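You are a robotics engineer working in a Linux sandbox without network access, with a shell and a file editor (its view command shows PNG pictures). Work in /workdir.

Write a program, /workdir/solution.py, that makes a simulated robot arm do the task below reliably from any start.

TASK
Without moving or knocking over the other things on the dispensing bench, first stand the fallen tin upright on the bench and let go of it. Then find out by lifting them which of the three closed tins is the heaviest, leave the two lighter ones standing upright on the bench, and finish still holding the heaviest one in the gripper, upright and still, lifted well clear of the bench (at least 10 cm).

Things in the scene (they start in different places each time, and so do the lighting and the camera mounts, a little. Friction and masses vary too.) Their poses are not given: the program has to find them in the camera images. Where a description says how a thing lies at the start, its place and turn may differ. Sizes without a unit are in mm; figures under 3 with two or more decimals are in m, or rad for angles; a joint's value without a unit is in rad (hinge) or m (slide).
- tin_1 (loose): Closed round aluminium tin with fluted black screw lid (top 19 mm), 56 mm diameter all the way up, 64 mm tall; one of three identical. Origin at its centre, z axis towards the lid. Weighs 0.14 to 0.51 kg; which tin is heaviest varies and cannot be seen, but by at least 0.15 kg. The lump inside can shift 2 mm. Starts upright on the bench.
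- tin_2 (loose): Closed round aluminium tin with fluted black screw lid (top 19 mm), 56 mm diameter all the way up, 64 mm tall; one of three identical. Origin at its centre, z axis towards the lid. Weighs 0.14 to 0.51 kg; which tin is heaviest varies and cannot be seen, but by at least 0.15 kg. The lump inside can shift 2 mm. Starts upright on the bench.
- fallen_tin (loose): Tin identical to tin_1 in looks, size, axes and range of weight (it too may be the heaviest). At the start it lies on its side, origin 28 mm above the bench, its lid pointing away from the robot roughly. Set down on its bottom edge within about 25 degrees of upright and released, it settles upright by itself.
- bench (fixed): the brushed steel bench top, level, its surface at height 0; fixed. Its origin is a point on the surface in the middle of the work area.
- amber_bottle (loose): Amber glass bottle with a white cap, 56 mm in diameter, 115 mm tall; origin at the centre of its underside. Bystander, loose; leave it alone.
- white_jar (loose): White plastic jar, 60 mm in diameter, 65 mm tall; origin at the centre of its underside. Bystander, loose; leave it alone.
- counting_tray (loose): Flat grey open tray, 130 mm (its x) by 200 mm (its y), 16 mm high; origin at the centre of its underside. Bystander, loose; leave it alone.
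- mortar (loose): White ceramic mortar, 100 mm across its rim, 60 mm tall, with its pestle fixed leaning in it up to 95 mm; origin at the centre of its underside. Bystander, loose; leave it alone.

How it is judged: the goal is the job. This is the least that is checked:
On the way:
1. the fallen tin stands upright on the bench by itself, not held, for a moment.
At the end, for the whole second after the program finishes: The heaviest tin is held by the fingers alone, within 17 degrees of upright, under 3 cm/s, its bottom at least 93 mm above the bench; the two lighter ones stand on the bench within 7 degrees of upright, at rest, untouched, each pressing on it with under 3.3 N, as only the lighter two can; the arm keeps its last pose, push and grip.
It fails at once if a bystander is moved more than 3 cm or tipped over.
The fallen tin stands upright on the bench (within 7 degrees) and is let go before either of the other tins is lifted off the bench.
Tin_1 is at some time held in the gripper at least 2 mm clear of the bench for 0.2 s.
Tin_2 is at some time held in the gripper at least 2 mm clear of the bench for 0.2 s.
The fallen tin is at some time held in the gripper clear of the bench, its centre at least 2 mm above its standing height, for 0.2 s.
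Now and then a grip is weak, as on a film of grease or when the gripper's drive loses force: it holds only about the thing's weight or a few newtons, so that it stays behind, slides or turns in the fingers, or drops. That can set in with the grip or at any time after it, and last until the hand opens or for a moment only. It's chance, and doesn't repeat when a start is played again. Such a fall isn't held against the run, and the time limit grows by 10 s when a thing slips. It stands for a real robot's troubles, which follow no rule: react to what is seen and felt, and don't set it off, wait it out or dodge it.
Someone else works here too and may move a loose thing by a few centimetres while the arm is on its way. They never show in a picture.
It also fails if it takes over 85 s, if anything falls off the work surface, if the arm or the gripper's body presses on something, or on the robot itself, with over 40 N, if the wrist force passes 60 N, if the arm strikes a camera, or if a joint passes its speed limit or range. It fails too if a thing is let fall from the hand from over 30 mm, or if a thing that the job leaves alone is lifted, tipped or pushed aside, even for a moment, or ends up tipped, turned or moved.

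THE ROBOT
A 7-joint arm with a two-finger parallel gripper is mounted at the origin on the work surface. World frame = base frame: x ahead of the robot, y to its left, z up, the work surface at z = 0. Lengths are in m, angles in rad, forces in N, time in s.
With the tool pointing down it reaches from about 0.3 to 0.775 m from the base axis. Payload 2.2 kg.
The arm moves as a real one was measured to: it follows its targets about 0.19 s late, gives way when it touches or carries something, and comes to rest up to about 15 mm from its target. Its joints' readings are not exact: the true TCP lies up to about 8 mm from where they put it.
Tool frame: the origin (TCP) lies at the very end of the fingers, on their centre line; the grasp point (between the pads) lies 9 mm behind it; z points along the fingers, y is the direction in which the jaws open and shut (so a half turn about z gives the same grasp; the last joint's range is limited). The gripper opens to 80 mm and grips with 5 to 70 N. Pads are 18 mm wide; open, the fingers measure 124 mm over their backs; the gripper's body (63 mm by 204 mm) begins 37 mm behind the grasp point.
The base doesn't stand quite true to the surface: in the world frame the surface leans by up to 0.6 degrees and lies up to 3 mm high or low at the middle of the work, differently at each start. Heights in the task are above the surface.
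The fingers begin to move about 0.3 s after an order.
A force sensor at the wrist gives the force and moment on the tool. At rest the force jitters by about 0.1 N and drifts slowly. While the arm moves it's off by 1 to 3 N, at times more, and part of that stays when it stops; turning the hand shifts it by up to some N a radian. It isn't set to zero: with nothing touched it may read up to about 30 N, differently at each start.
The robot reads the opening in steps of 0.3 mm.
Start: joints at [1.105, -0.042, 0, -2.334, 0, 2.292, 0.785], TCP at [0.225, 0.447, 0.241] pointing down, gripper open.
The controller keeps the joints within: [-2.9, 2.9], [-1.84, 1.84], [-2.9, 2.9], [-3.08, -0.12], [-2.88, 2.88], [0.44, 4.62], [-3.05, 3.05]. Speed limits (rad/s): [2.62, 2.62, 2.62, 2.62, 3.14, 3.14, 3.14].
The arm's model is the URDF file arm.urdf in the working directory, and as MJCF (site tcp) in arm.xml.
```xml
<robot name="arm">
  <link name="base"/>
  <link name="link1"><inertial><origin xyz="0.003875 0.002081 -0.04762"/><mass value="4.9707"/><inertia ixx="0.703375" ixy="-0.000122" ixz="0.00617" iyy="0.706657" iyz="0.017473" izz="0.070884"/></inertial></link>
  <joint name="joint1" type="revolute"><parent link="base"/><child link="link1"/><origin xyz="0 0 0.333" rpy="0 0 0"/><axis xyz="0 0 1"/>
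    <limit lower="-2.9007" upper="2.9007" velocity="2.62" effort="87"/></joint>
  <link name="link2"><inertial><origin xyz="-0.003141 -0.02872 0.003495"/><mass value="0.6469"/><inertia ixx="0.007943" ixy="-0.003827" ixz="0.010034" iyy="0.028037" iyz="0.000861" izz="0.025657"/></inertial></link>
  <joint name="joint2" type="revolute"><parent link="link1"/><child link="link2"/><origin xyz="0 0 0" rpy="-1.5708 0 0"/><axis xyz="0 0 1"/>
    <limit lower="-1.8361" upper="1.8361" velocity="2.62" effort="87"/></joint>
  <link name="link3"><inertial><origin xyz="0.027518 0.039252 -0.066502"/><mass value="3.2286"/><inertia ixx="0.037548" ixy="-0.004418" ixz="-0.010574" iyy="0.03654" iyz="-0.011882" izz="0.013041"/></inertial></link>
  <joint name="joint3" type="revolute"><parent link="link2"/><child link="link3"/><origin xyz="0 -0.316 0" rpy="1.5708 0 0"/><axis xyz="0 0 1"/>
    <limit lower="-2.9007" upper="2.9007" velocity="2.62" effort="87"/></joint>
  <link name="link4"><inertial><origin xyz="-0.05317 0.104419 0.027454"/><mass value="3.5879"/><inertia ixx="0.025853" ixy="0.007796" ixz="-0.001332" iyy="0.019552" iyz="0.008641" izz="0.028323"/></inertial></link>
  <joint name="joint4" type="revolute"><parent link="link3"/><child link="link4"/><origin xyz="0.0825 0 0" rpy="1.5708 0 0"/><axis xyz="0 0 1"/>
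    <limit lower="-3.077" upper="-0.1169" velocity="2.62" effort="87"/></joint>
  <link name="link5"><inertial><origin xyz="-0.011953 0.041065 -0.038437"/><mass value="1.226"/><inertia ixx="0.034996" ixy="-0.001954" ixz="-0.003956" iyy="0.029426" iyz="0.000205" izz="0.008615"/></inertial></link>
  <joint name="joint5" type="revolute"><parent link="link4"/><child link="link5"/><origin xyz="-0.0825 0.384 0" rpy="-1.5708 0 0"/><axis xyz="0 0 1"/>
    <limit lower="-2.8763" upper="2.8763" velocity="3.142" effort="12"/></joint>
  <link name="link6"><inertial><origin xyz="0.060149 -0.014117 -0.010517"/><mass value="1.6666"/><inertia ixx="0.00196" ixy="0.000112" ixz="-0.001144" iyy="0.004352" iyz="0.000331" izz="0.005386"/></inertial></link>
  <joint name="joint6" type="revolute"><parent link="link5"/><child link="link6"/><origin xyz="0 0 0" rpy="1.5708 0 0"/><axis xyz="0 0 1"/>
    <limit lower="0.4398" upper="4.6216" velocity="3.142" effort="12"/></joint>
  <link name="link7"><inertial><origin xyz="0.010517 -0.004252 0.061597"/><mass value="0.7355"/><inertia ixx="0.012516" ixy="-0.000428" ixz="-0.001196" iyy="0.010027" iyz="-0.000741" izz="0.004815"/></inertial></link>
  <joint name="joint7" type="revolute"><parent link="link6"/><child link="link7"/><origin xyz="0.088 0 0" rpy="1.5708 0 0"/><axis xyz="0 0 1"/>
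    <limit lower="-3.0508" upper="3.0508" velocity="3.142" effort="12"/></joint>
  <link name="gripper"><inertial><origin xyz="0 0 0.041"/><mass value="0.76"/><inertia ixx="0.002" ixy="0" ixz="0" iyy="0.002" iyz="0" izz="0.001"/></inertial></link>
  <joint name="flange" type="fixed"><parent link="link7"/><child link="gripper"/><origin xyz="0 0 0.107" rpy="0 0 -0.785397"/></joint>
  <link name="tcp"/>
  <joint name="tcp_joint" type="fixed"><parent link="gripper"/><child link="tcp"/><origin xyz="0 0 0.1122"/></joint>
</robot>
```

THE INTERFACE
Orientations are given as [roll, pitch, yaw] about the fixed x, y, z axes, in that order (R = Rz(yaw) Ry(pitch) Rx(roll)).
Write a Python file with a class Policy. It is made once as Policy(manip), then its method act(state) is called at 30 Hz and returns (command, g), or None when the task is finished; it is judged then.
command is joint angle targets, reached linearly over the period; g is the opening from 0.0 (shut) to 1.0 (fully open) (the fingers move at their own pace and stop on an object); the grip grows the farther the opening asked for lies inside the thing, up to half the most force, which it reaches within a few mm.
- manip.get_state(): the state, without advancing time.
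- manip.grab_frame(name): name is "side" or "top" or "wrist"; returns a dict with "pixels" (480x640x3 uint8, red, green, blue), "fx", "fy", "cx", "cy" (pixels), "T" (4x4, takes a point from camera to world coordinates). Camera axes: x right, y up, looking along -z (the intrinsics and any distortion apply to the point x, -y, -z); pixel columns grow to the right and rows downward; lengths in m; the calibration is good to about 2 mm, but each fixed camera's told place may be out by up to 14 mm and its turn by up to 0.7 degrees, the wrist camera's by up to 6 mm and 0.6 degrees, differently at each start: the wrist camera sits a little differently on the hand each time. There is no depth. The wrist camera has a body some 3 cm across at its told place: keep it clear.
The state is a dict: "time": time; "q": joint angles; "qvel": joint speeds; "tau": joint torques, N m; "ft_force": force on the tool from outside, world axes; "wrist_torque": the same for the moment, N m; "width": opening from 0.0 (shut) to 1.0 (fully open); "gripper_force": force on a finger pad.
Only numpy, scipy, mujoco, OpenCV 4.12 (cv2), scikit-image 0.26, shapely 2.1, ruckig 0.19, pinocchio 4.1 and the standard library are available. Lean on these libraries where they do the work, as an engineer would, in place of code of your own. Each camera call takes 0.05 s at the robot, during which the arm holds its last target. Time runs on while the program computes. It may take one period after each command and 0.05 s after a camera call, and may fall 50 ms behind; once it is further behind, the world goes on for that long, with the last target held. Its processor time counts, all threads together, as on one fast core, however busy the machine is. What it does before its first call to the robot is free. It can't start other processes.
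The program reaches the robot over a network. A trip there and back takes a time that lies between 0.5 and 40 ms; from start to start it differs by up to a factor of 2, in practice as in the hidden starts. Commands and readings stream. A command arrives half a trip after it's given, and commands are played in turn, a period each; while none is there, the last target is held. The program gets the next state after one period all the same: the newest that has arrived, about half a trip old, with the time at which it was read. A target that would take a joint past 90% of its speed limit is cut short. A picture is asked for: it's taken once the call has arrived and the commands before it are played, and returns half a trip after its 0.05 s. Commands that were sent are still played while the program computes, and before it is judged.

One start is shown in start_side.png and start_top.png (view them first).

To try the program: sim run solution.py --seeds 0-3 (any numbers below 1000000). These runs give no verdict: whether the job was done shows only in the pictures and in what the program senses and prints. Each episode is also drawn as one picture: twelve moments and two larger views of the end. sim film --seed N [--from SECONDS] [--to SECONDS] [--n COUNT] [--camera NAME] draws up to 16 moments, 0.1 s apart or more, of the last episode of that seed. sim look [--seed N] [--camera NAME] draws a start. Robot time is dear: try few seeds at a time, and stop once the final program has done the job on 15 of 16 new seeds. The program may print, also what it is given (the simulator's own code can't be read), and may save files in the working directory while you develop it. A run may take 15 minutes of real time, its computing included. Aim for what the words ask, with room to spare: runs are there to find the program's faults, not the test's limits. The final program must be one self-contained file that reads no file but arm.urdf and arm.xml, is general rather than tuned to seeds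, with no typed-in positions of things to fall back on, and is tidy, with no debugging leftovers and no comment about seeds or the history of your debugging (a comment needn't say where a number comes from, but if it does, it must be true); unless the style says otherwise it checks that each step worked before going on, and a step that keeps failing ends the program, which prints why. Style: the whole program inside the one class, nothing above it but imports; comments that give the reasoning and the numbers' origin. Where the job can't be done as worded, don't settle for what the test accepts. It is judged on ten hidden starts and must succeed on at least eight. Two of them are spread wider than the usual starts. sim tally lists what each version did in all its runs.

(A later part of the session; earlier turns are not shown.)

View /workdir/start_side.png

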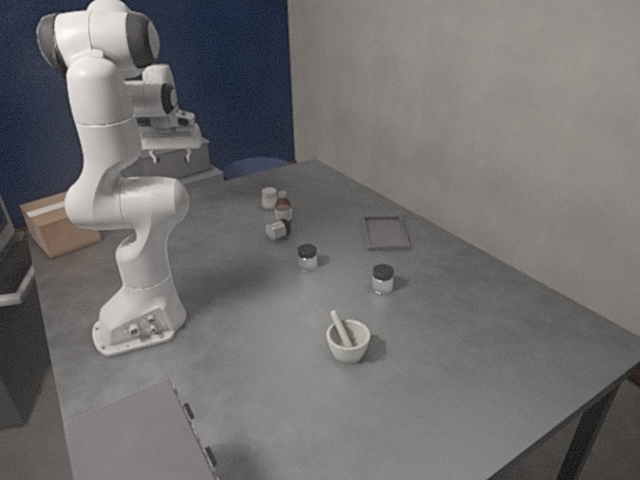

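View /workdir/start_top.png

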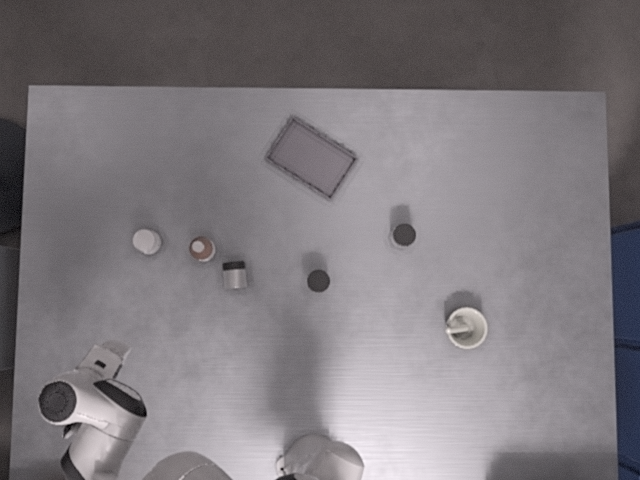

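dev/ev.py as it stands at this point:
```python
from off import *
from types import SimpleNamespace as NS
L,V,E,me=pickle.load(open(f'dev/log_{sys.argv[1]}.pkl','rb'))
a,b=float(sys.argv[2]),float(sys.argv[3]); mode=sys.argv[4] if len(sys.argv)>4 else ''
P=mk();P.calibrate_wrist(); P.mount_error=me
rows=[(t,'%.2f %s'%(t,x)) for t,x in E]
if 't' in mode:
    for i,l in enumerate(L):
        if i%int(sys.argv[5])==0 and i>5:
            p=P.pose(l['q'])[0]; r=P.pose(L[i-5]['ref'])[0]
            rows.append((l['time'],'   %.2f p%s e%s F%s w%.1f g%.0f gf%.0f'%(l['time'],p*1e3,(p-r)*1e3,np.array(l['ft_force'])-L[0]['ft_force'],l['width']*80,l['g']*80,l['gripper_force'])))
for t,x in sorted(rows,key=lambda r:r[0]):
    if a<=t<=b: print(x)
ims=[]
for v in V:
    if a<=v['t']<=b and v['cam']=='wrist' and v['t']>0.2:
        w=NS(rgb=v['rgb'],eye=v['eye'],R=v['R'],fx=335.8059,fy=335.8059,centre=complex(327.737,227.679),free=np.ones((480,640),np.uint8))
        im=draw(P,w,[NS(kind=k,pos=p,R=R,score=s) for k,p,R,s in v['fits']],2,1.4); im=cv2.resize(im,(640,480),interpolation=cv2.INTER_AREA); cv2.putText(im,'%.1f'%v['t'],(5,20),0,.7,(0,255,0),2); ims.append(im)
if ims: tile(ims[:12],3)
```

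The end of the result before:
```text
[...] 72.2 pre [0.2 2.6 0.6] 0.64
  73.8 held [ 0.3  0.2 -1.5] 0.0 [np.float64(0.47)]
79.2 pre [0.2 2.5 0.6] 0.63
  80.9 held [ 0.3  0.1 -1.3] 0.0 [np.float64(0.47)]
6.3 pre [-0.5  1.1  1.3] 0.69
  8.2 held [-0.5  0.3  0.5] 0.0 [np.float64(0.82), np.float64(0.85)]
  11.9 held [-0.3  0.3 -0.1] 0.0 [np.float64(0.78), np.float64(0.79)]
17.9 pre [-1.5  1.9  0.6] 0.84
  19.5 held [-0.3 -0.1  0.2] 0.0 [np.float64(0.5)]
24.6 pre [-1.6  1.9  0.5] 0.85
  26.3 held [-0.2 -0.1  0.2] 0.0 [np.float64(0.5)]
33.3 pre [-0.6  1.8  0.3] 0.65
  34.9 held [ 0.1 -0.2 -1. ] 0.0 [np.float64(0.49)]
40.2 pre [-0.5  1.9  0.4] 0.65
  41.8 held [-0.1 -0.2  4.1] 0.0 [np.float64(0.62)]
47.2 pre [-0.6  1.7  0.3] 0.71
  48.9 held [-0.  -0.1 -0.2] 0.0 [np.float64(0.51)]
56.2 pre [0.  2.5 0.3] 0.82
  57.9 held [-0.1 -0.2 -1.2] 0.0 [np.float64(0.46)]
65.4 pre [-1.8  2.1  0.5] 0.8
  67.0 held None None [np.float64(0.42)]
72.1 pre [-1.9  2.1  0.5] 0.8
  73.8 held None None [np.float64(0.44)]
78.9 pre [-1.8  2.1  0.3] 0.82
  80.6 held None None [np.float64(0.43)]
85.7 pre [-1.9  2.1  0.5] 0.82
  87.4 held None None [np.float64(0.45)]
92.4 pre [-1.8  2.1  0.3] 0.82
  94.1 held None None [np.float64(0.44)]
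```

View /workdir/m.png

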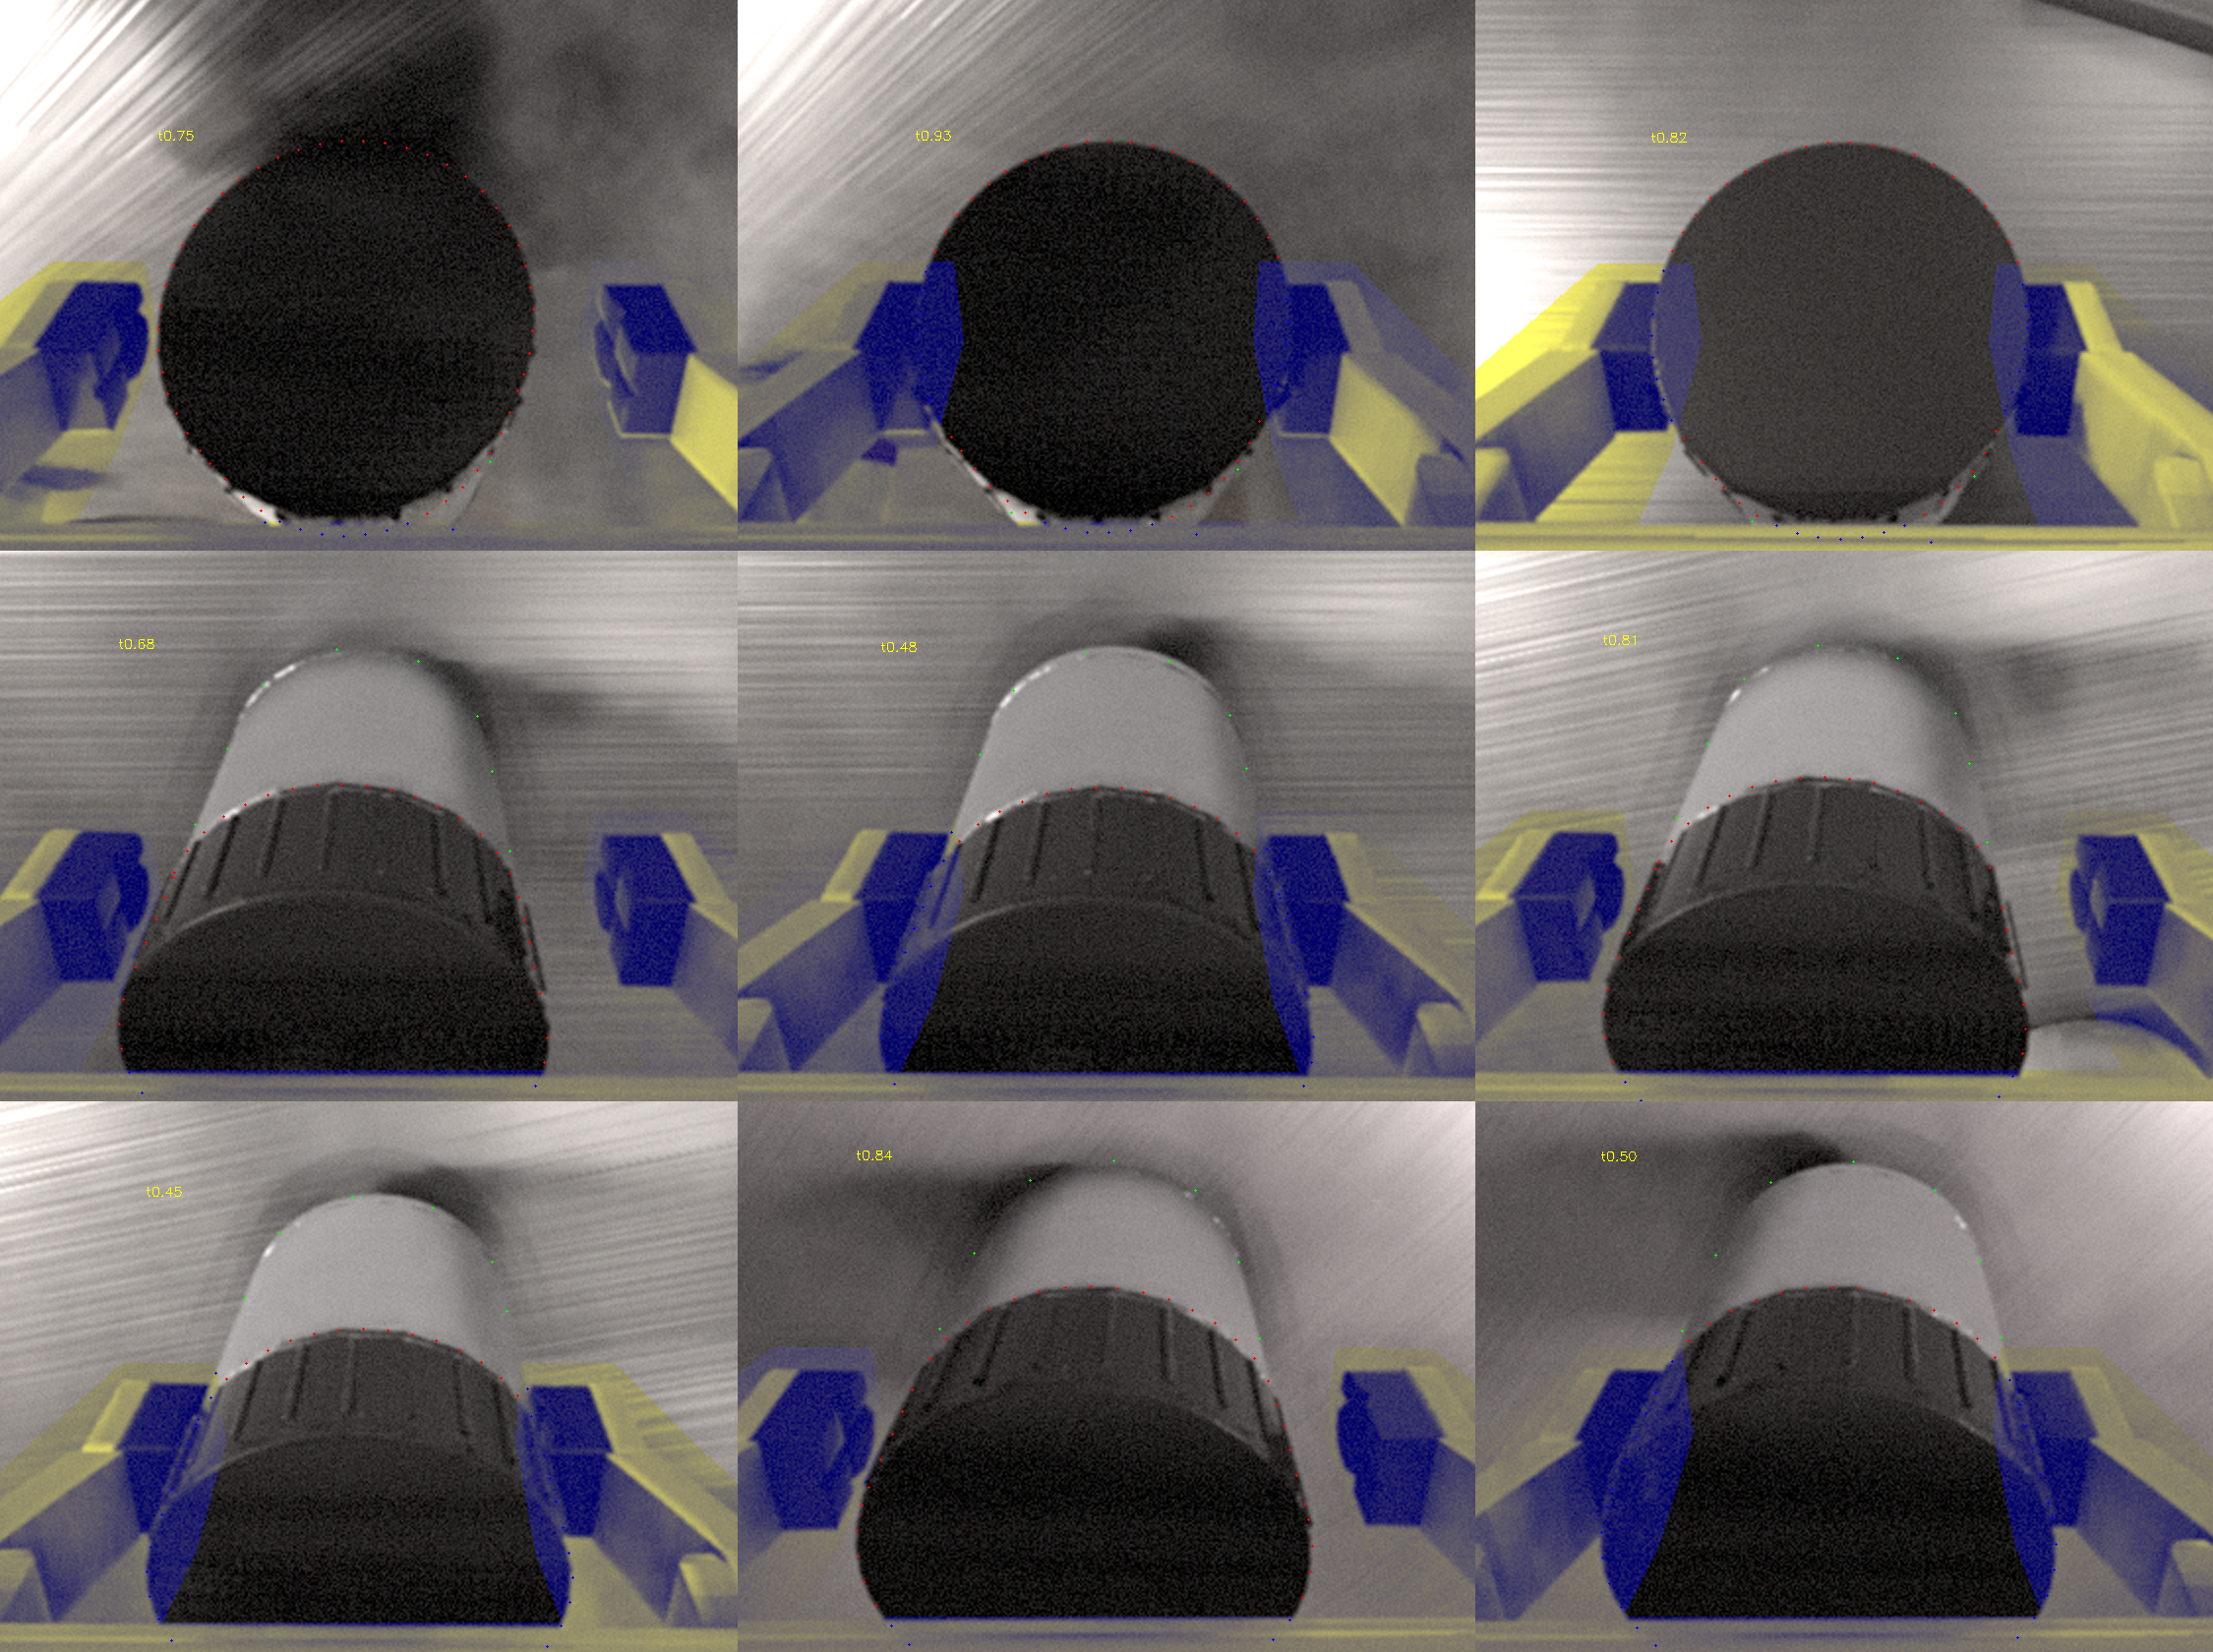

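```bash
cd /workdir; python dev/ev.py 63334 19.3 21.6 t 2;  python dev/ev.py 63334 40.0 42.5 t 2
```

```text
   19.32 p[367.6 249.5  52.9] e[-0.1 -0.5  2.1] F[ 0.  -0.1 -2.6] w55.5 g0 gf35
   19.39 p[367.2 249.2  52.7] e[-0.5 -0.7  1.8] F[-0.1 -0.2 -2.9] w55.5 g0 gf35
   19.46 p[367.  249.1  52.6] e[-0.7 -0.8  1.7] F[-0.2 -0.  -2.7] w55.5 g0 gf35
19.52 in_hand [-7.2 -2.2 15.4] d [-9.7 -2.3 17. ] ang 1.6 sc 0.45
19.52 tin 3 slipped in the grip
   19.59 p[367.  249.1  52.6] e[-0.7 -0.8  1.7] F[ 0.1 -0.  -2.6] w55.5 g0 gf35
   19.66 p[367.  249.1  52.6] e[-0.7 -0.8  1.7] F[-0.2  0.  -2.7] w55.5 g0 gf35
   19.73 p[367.  249.1  52.6] e[-0.7 -0.8  1.7] F[-0.1  0.1 -2.7] w55.5 g0 gf35
   19.79 p[367.  249.1  52.6] e[-0.7 -0.8  1.7] F[-0.  -0.1 -2.4] w55.5 g0 gf35
   19.86 p[367.  249.1  52.6] e[-0.7 -0.8  1.8] F[-0.  -0.1 -2.8] w55.5 g0 gf35
   19.93 p[367.  249.1  52.6] e[-0.7 -0.8  2.1] F[-0.1  0.  -2.5] w55.5 g0 gf35
   19.99 p[367.  249.1  52.6] e[-0.7 -0.8  2.4] F[-0.1  0.1 -2.6] w55.5 g0 gf35
   20.06 p[367.  249.1  52.6] e[-0.7 -0.8  2.6] F[-0.2  0.1 -2.6] w55.5 g0 gf35
   20.12 p[367.  249.1  52.5] e[-0.8 -0.9  2.7] F[-0.2 -0.1 -2.1] w55.5 g0 gf35
   20.19 p[366.8 249.   50.8] e[-0.9 -0.9  2. ] F[-0.1 -0.3 -3. ] w55.5 g0 gf35
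   20.26 p[366.5 248.8  48.4] e[-1.2 -1.2  1.6] F[-0.3 -0.4 -2.7] w55.5 g0 gf35
   20.32 p[366.5 248.7  46.2] e[-1.2 -1.2  1.3] F[-0.4  0.2 -2.7] w55.5 g0 gf35
   20.39 p[366.8 249.   44. ] e[-0.9 -0.9  1.2] F[-0.5 -0.5 -2.8] w55.5 g0 gf35
   20.46 p[367.3 249.3  42. ] e[-0.4 -0.6  1.2] F[ 0.2 -0.3 -2.7] w55.5 g0 gf35
   20.52 p[367.7 249.6  40. ] e[-0.  -0.4  1.2] F[ 0.1  0.2 -2.2] w55.5 g0 gf35
   20.59 p[367.9 249.7  38. ] e[ 0.2 -0.2  1.2] F[ 0.1  0.2 -2.6] w55.5 g0 gf35
   20.66 p[368.  249.8  35.9] e[ 0.3 -0.1  1.1] F[-0.2 -0.4 -2.8] w55.5 g0 gf35
   20.73 p[368.  249.8  33.9] e[ 0.3 -0.1  1.1] F[-0.9  0.1 -2.5] w55.5 g0 gf35
   20.79 p[368.  249.8  31.9] e[ 0.3 -0.1  1.1] F[-0.1 -0.5 -3. ] w55.5 g0 gf35
   20.86 p[368.  249.8  29.9] e[ 0.3 -0.1  1.1] F[-2.7 -2.  15.7] w55.5 g0 gf35
   20.93 p[368.7 250.3  30. ] e[1.  0.4 3.2] F[-0.6 -0.7  3.9] w55.5 g0 gf35
20.96 felt no bench under tin 3
20.96 hold tcp [368.9 250.4  30. ] floor -1.1
   20.99 p[369.  250.5  30. ] e[1.3 0.5 5.2] F[-1.4 -0.8  4.4] w55.5 g80 gf35
   21.06 p[369.1 250.5  30. ] e[1.4 0.6 7.2] F[-1.5 -0.9  5.2] w55.5 g80 gf35
   21.12 p[369.1 250.6  30. ] e[0.3 0.2 0. ] F[-1.1 -0.7  3.4] w55.5 g80 gf35
   21.19 p[369.2 250.6  30. ] e[0.3 0.2 0. ] F[-1.1 -0.4  3. ] w55.5 g80 gf35
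   21.26 p[369.2 250.6  30. ] e[0.3 0.2 0. ] F[-1.2 -0.6  3.2] w55.5 g80 gf35
   21.32 p[369.2 250.6  30. ] e[0.3 0.2 0. ] F[-0.  -0.  -0.3] w57.9 g80 gf0
   21.39 p[369.2 250.6  30.1] e[0.4 0.2 0.1] F[-0. -0. -0.] w63.1 g80 gf0
   21.46 p[369.3 250.6  30.1] e[0.4 0.2 0.1] F[-0.1 -0.1  0.1] w69.7 g80 gf0
   21.52 p[369.3 250.6  30.1] e[0.4 0.2 0.1] F[ 0.1 -0.1 -0.3] w76.2 g80 gf0
   21.59 p[369.3 250.6  30.1] e[0.4 0.2 0.1] F[-0.2  0.  -0.2] w79.0 g80 gf0
   40.06 p[483.1  61.5  30.5] e[ 1.1 -1.   0.8] F[-0.1  0.1 -0.1] w80.0 g80 gf0
   40.12 p[483.1  61.7  30.3] e[ 1.  -0.9  0.6] F[-0.2 -0.2 -0.1] w80.0 g0 gf0
40.19 in_hand [ 3.1 -1.2 -2.9] d [ 2.3 -0.4 -1.4] ang 0.7 sc 0.47
   40.26 p[482.9  62.1  30. ] e[ 0.9 -0.5  0.2] F[ 0.   0.3 -0.1] w80.0 g0 gf0
   40.33 p[482.8  62.2  29.8] e[ 0.8 -0.4  0.1] F[-0.1  0.3 -0.1] w80.0 g0 gf0
   40.39 p[482.8  62.2  29.7] e[ 0.8 -0.3 -0. ] F[ 0.   0.1 -0. ] w80.0 g0 gf0
   40.46 p[482.8  62.2  29.7] e[ 0.8 -0.3 -0.1] F[ 0.1 -0.1  0.1] w80.0 g0 gf0
   40.52 p[482.8  62.2  29.7] e[ 0.8 -0.3 -0.1] F[-0.2 -0.2 -0.1] w79.7 g0 gf0
   40.59 p[482.8  62.2  29.7] e[ 0.8 -0.3 -0.1] F[-0.2 -0.1  0.1] w75.2 g0 gf0
   40.66 p[482.8  62.2  29.7] e[ 0.8 -0.3 -0.1] F[ 0.2 -0.1  0. ] w69.3 g0 gf0
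   40.73 p[482.8  62.2  29.7] e[ 0.8 -0.3 -0.1] F[-0.1 -0.1 -0.2] w62.8 g0 gf0
   40.79 p[482.8  62.2  29.6] e[ 0.8 -0.3 -0.1] F[-1.5  0.   0.7] w56.2 g0 gf13
   40.86 p[482.8  62.2  29.6] e[ 0.8 -0.3 -0.1] F[-0.8 -0.1  1.1] w55.9 g0 gf35
   40.92 p[482.8  62.2  29.6] e[ 0.8 -0.3 -0.1] F[-0.7 -0.   1. ] w55.9 g0 gf35
   40.99 p[482.8  62.2  29.6] e[ 0.8 -0.3 -0.1] F[-0.8 -0.2  1. ] w55.9 g0 gf35
   41.06 p[482.9  62.2  29.7] e[ 0.8 -0.3 -0.1] F[-1.2 -0.2  0.8] w55.9 g0 gf35
   41.12 p[482.9  62.3  29.8] e[ 0.9 -0.3 -0.2] F[-0.3 -0.  -4.9] w55.9 g0 gf35
   41.19 p[483.   62.3  30.6] e[ 0.9 -0.3 -0.8] F[ 0.4 -0.1 -5.2] w55.9 g0 gf35
   41.26 p[482.4  62.2  32.9] e[ 0.3 -0.4 -1.5] F[ 0.5 -0.2 -5. ] w55.9 g0 gf35
   41.33 p[481.4  62.1  36.5] e[-0.7 -0.5 -1.9] F[ 0.  -0.2 -4.5] w55.9 g0 gf35
   41.39 p[480.5  62.   40.8] e[-1.5 -0.6 -2.1] F[-0.3 -0.8 -4.8] w55.9 g0 gf35
   41.46 p[480.1  61.9  44.9] e[-1.9 -0.6 -2.2] F[-0.6 -0.7 -4.3] w55.5 g0 gf35
   41.52 p[479.7  61.9  47.3] e[-2.3 -0.7 -2.7] F[-0.7  0.4 -4.1] w55.5 g0 gf35
   41.59 p[479.4  61.9  48.3] e[-2.6 -0.7 -3.2] F[ 0.1  0.2 -4.1] w55.5 g0 gf35
   41.66 p[479.2  61.8  48.2] e[-2.9 -0.7 -3.5] F[-0.1  0.1 -4.9] w55.5 g0 gf35
   41.73 p[479.   61.8  48.1] e[-3.1 -0.8 -3.6] F[-0.1 -0.3 -4.9] w55.5 g0 gf35
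41.83 in_hand [ 2.5 -0.4  2.6] d [-0.3 -0.4  6. ] ang 0.6 sc 0.63
41.83 tin 1 slipped in the grip
   41.86 p[478.9  61.8  48. ] e[-3.2 -0.8 -3.7] F[-0.1 -0.2 -4.6] w55.5 g0 gf35
   41.92 p[478.9  61.8  48. ] e[-3.2 -0.8 -3.7] F[ 0.   0.2 -4.9] w55.5 g0 gf35
   41.99 p[478.9  61.8  48. ] e[-3.2 -0.8 -3.7] F[ 0.1  0.  -4.7] w55.5 g0 gf35
   42.06 p[478.9  61.8  48. ] e[-3.2 -0.8 -3.7] F[-0.2  0.  -4.6] w55.5 g0 gf35
   42.12 p[478.7  61.8  47.9] e[-3.3 -0.8 -3.6] F[ 0.1  0.3 -4.4] w55.5 g0 gf35
   42.19 p[478.5  61.7  47.3] e[-3.5 -0.8 -3.2] F[-0.2 -0.  -4.3] w55.5 g0 gf35
   42.26 p[478.4  61.7  45.7] e[-3.6 -0.8 -3. ] F[-0.1 -0.  -4.3] w55.5 g0 gf35
   42.33 p[478.2  61.7  43.6] e[-3.8 -0.9 -2.9] F[-0.1  0.5 -4.7] w55.5 g0 gf35
   42.39 p[478.2  61.7  41.9] e[-3.8 -0.9 -2.7] F[-0.2  0.5 -5.1] w55.5 g0 gf35
   42.46 p[478.5  61.7  41.2] e[-3.5 -0.9 -2.4] F[ 0.1  0.  -5.1] w55.5 g0 gf35
```

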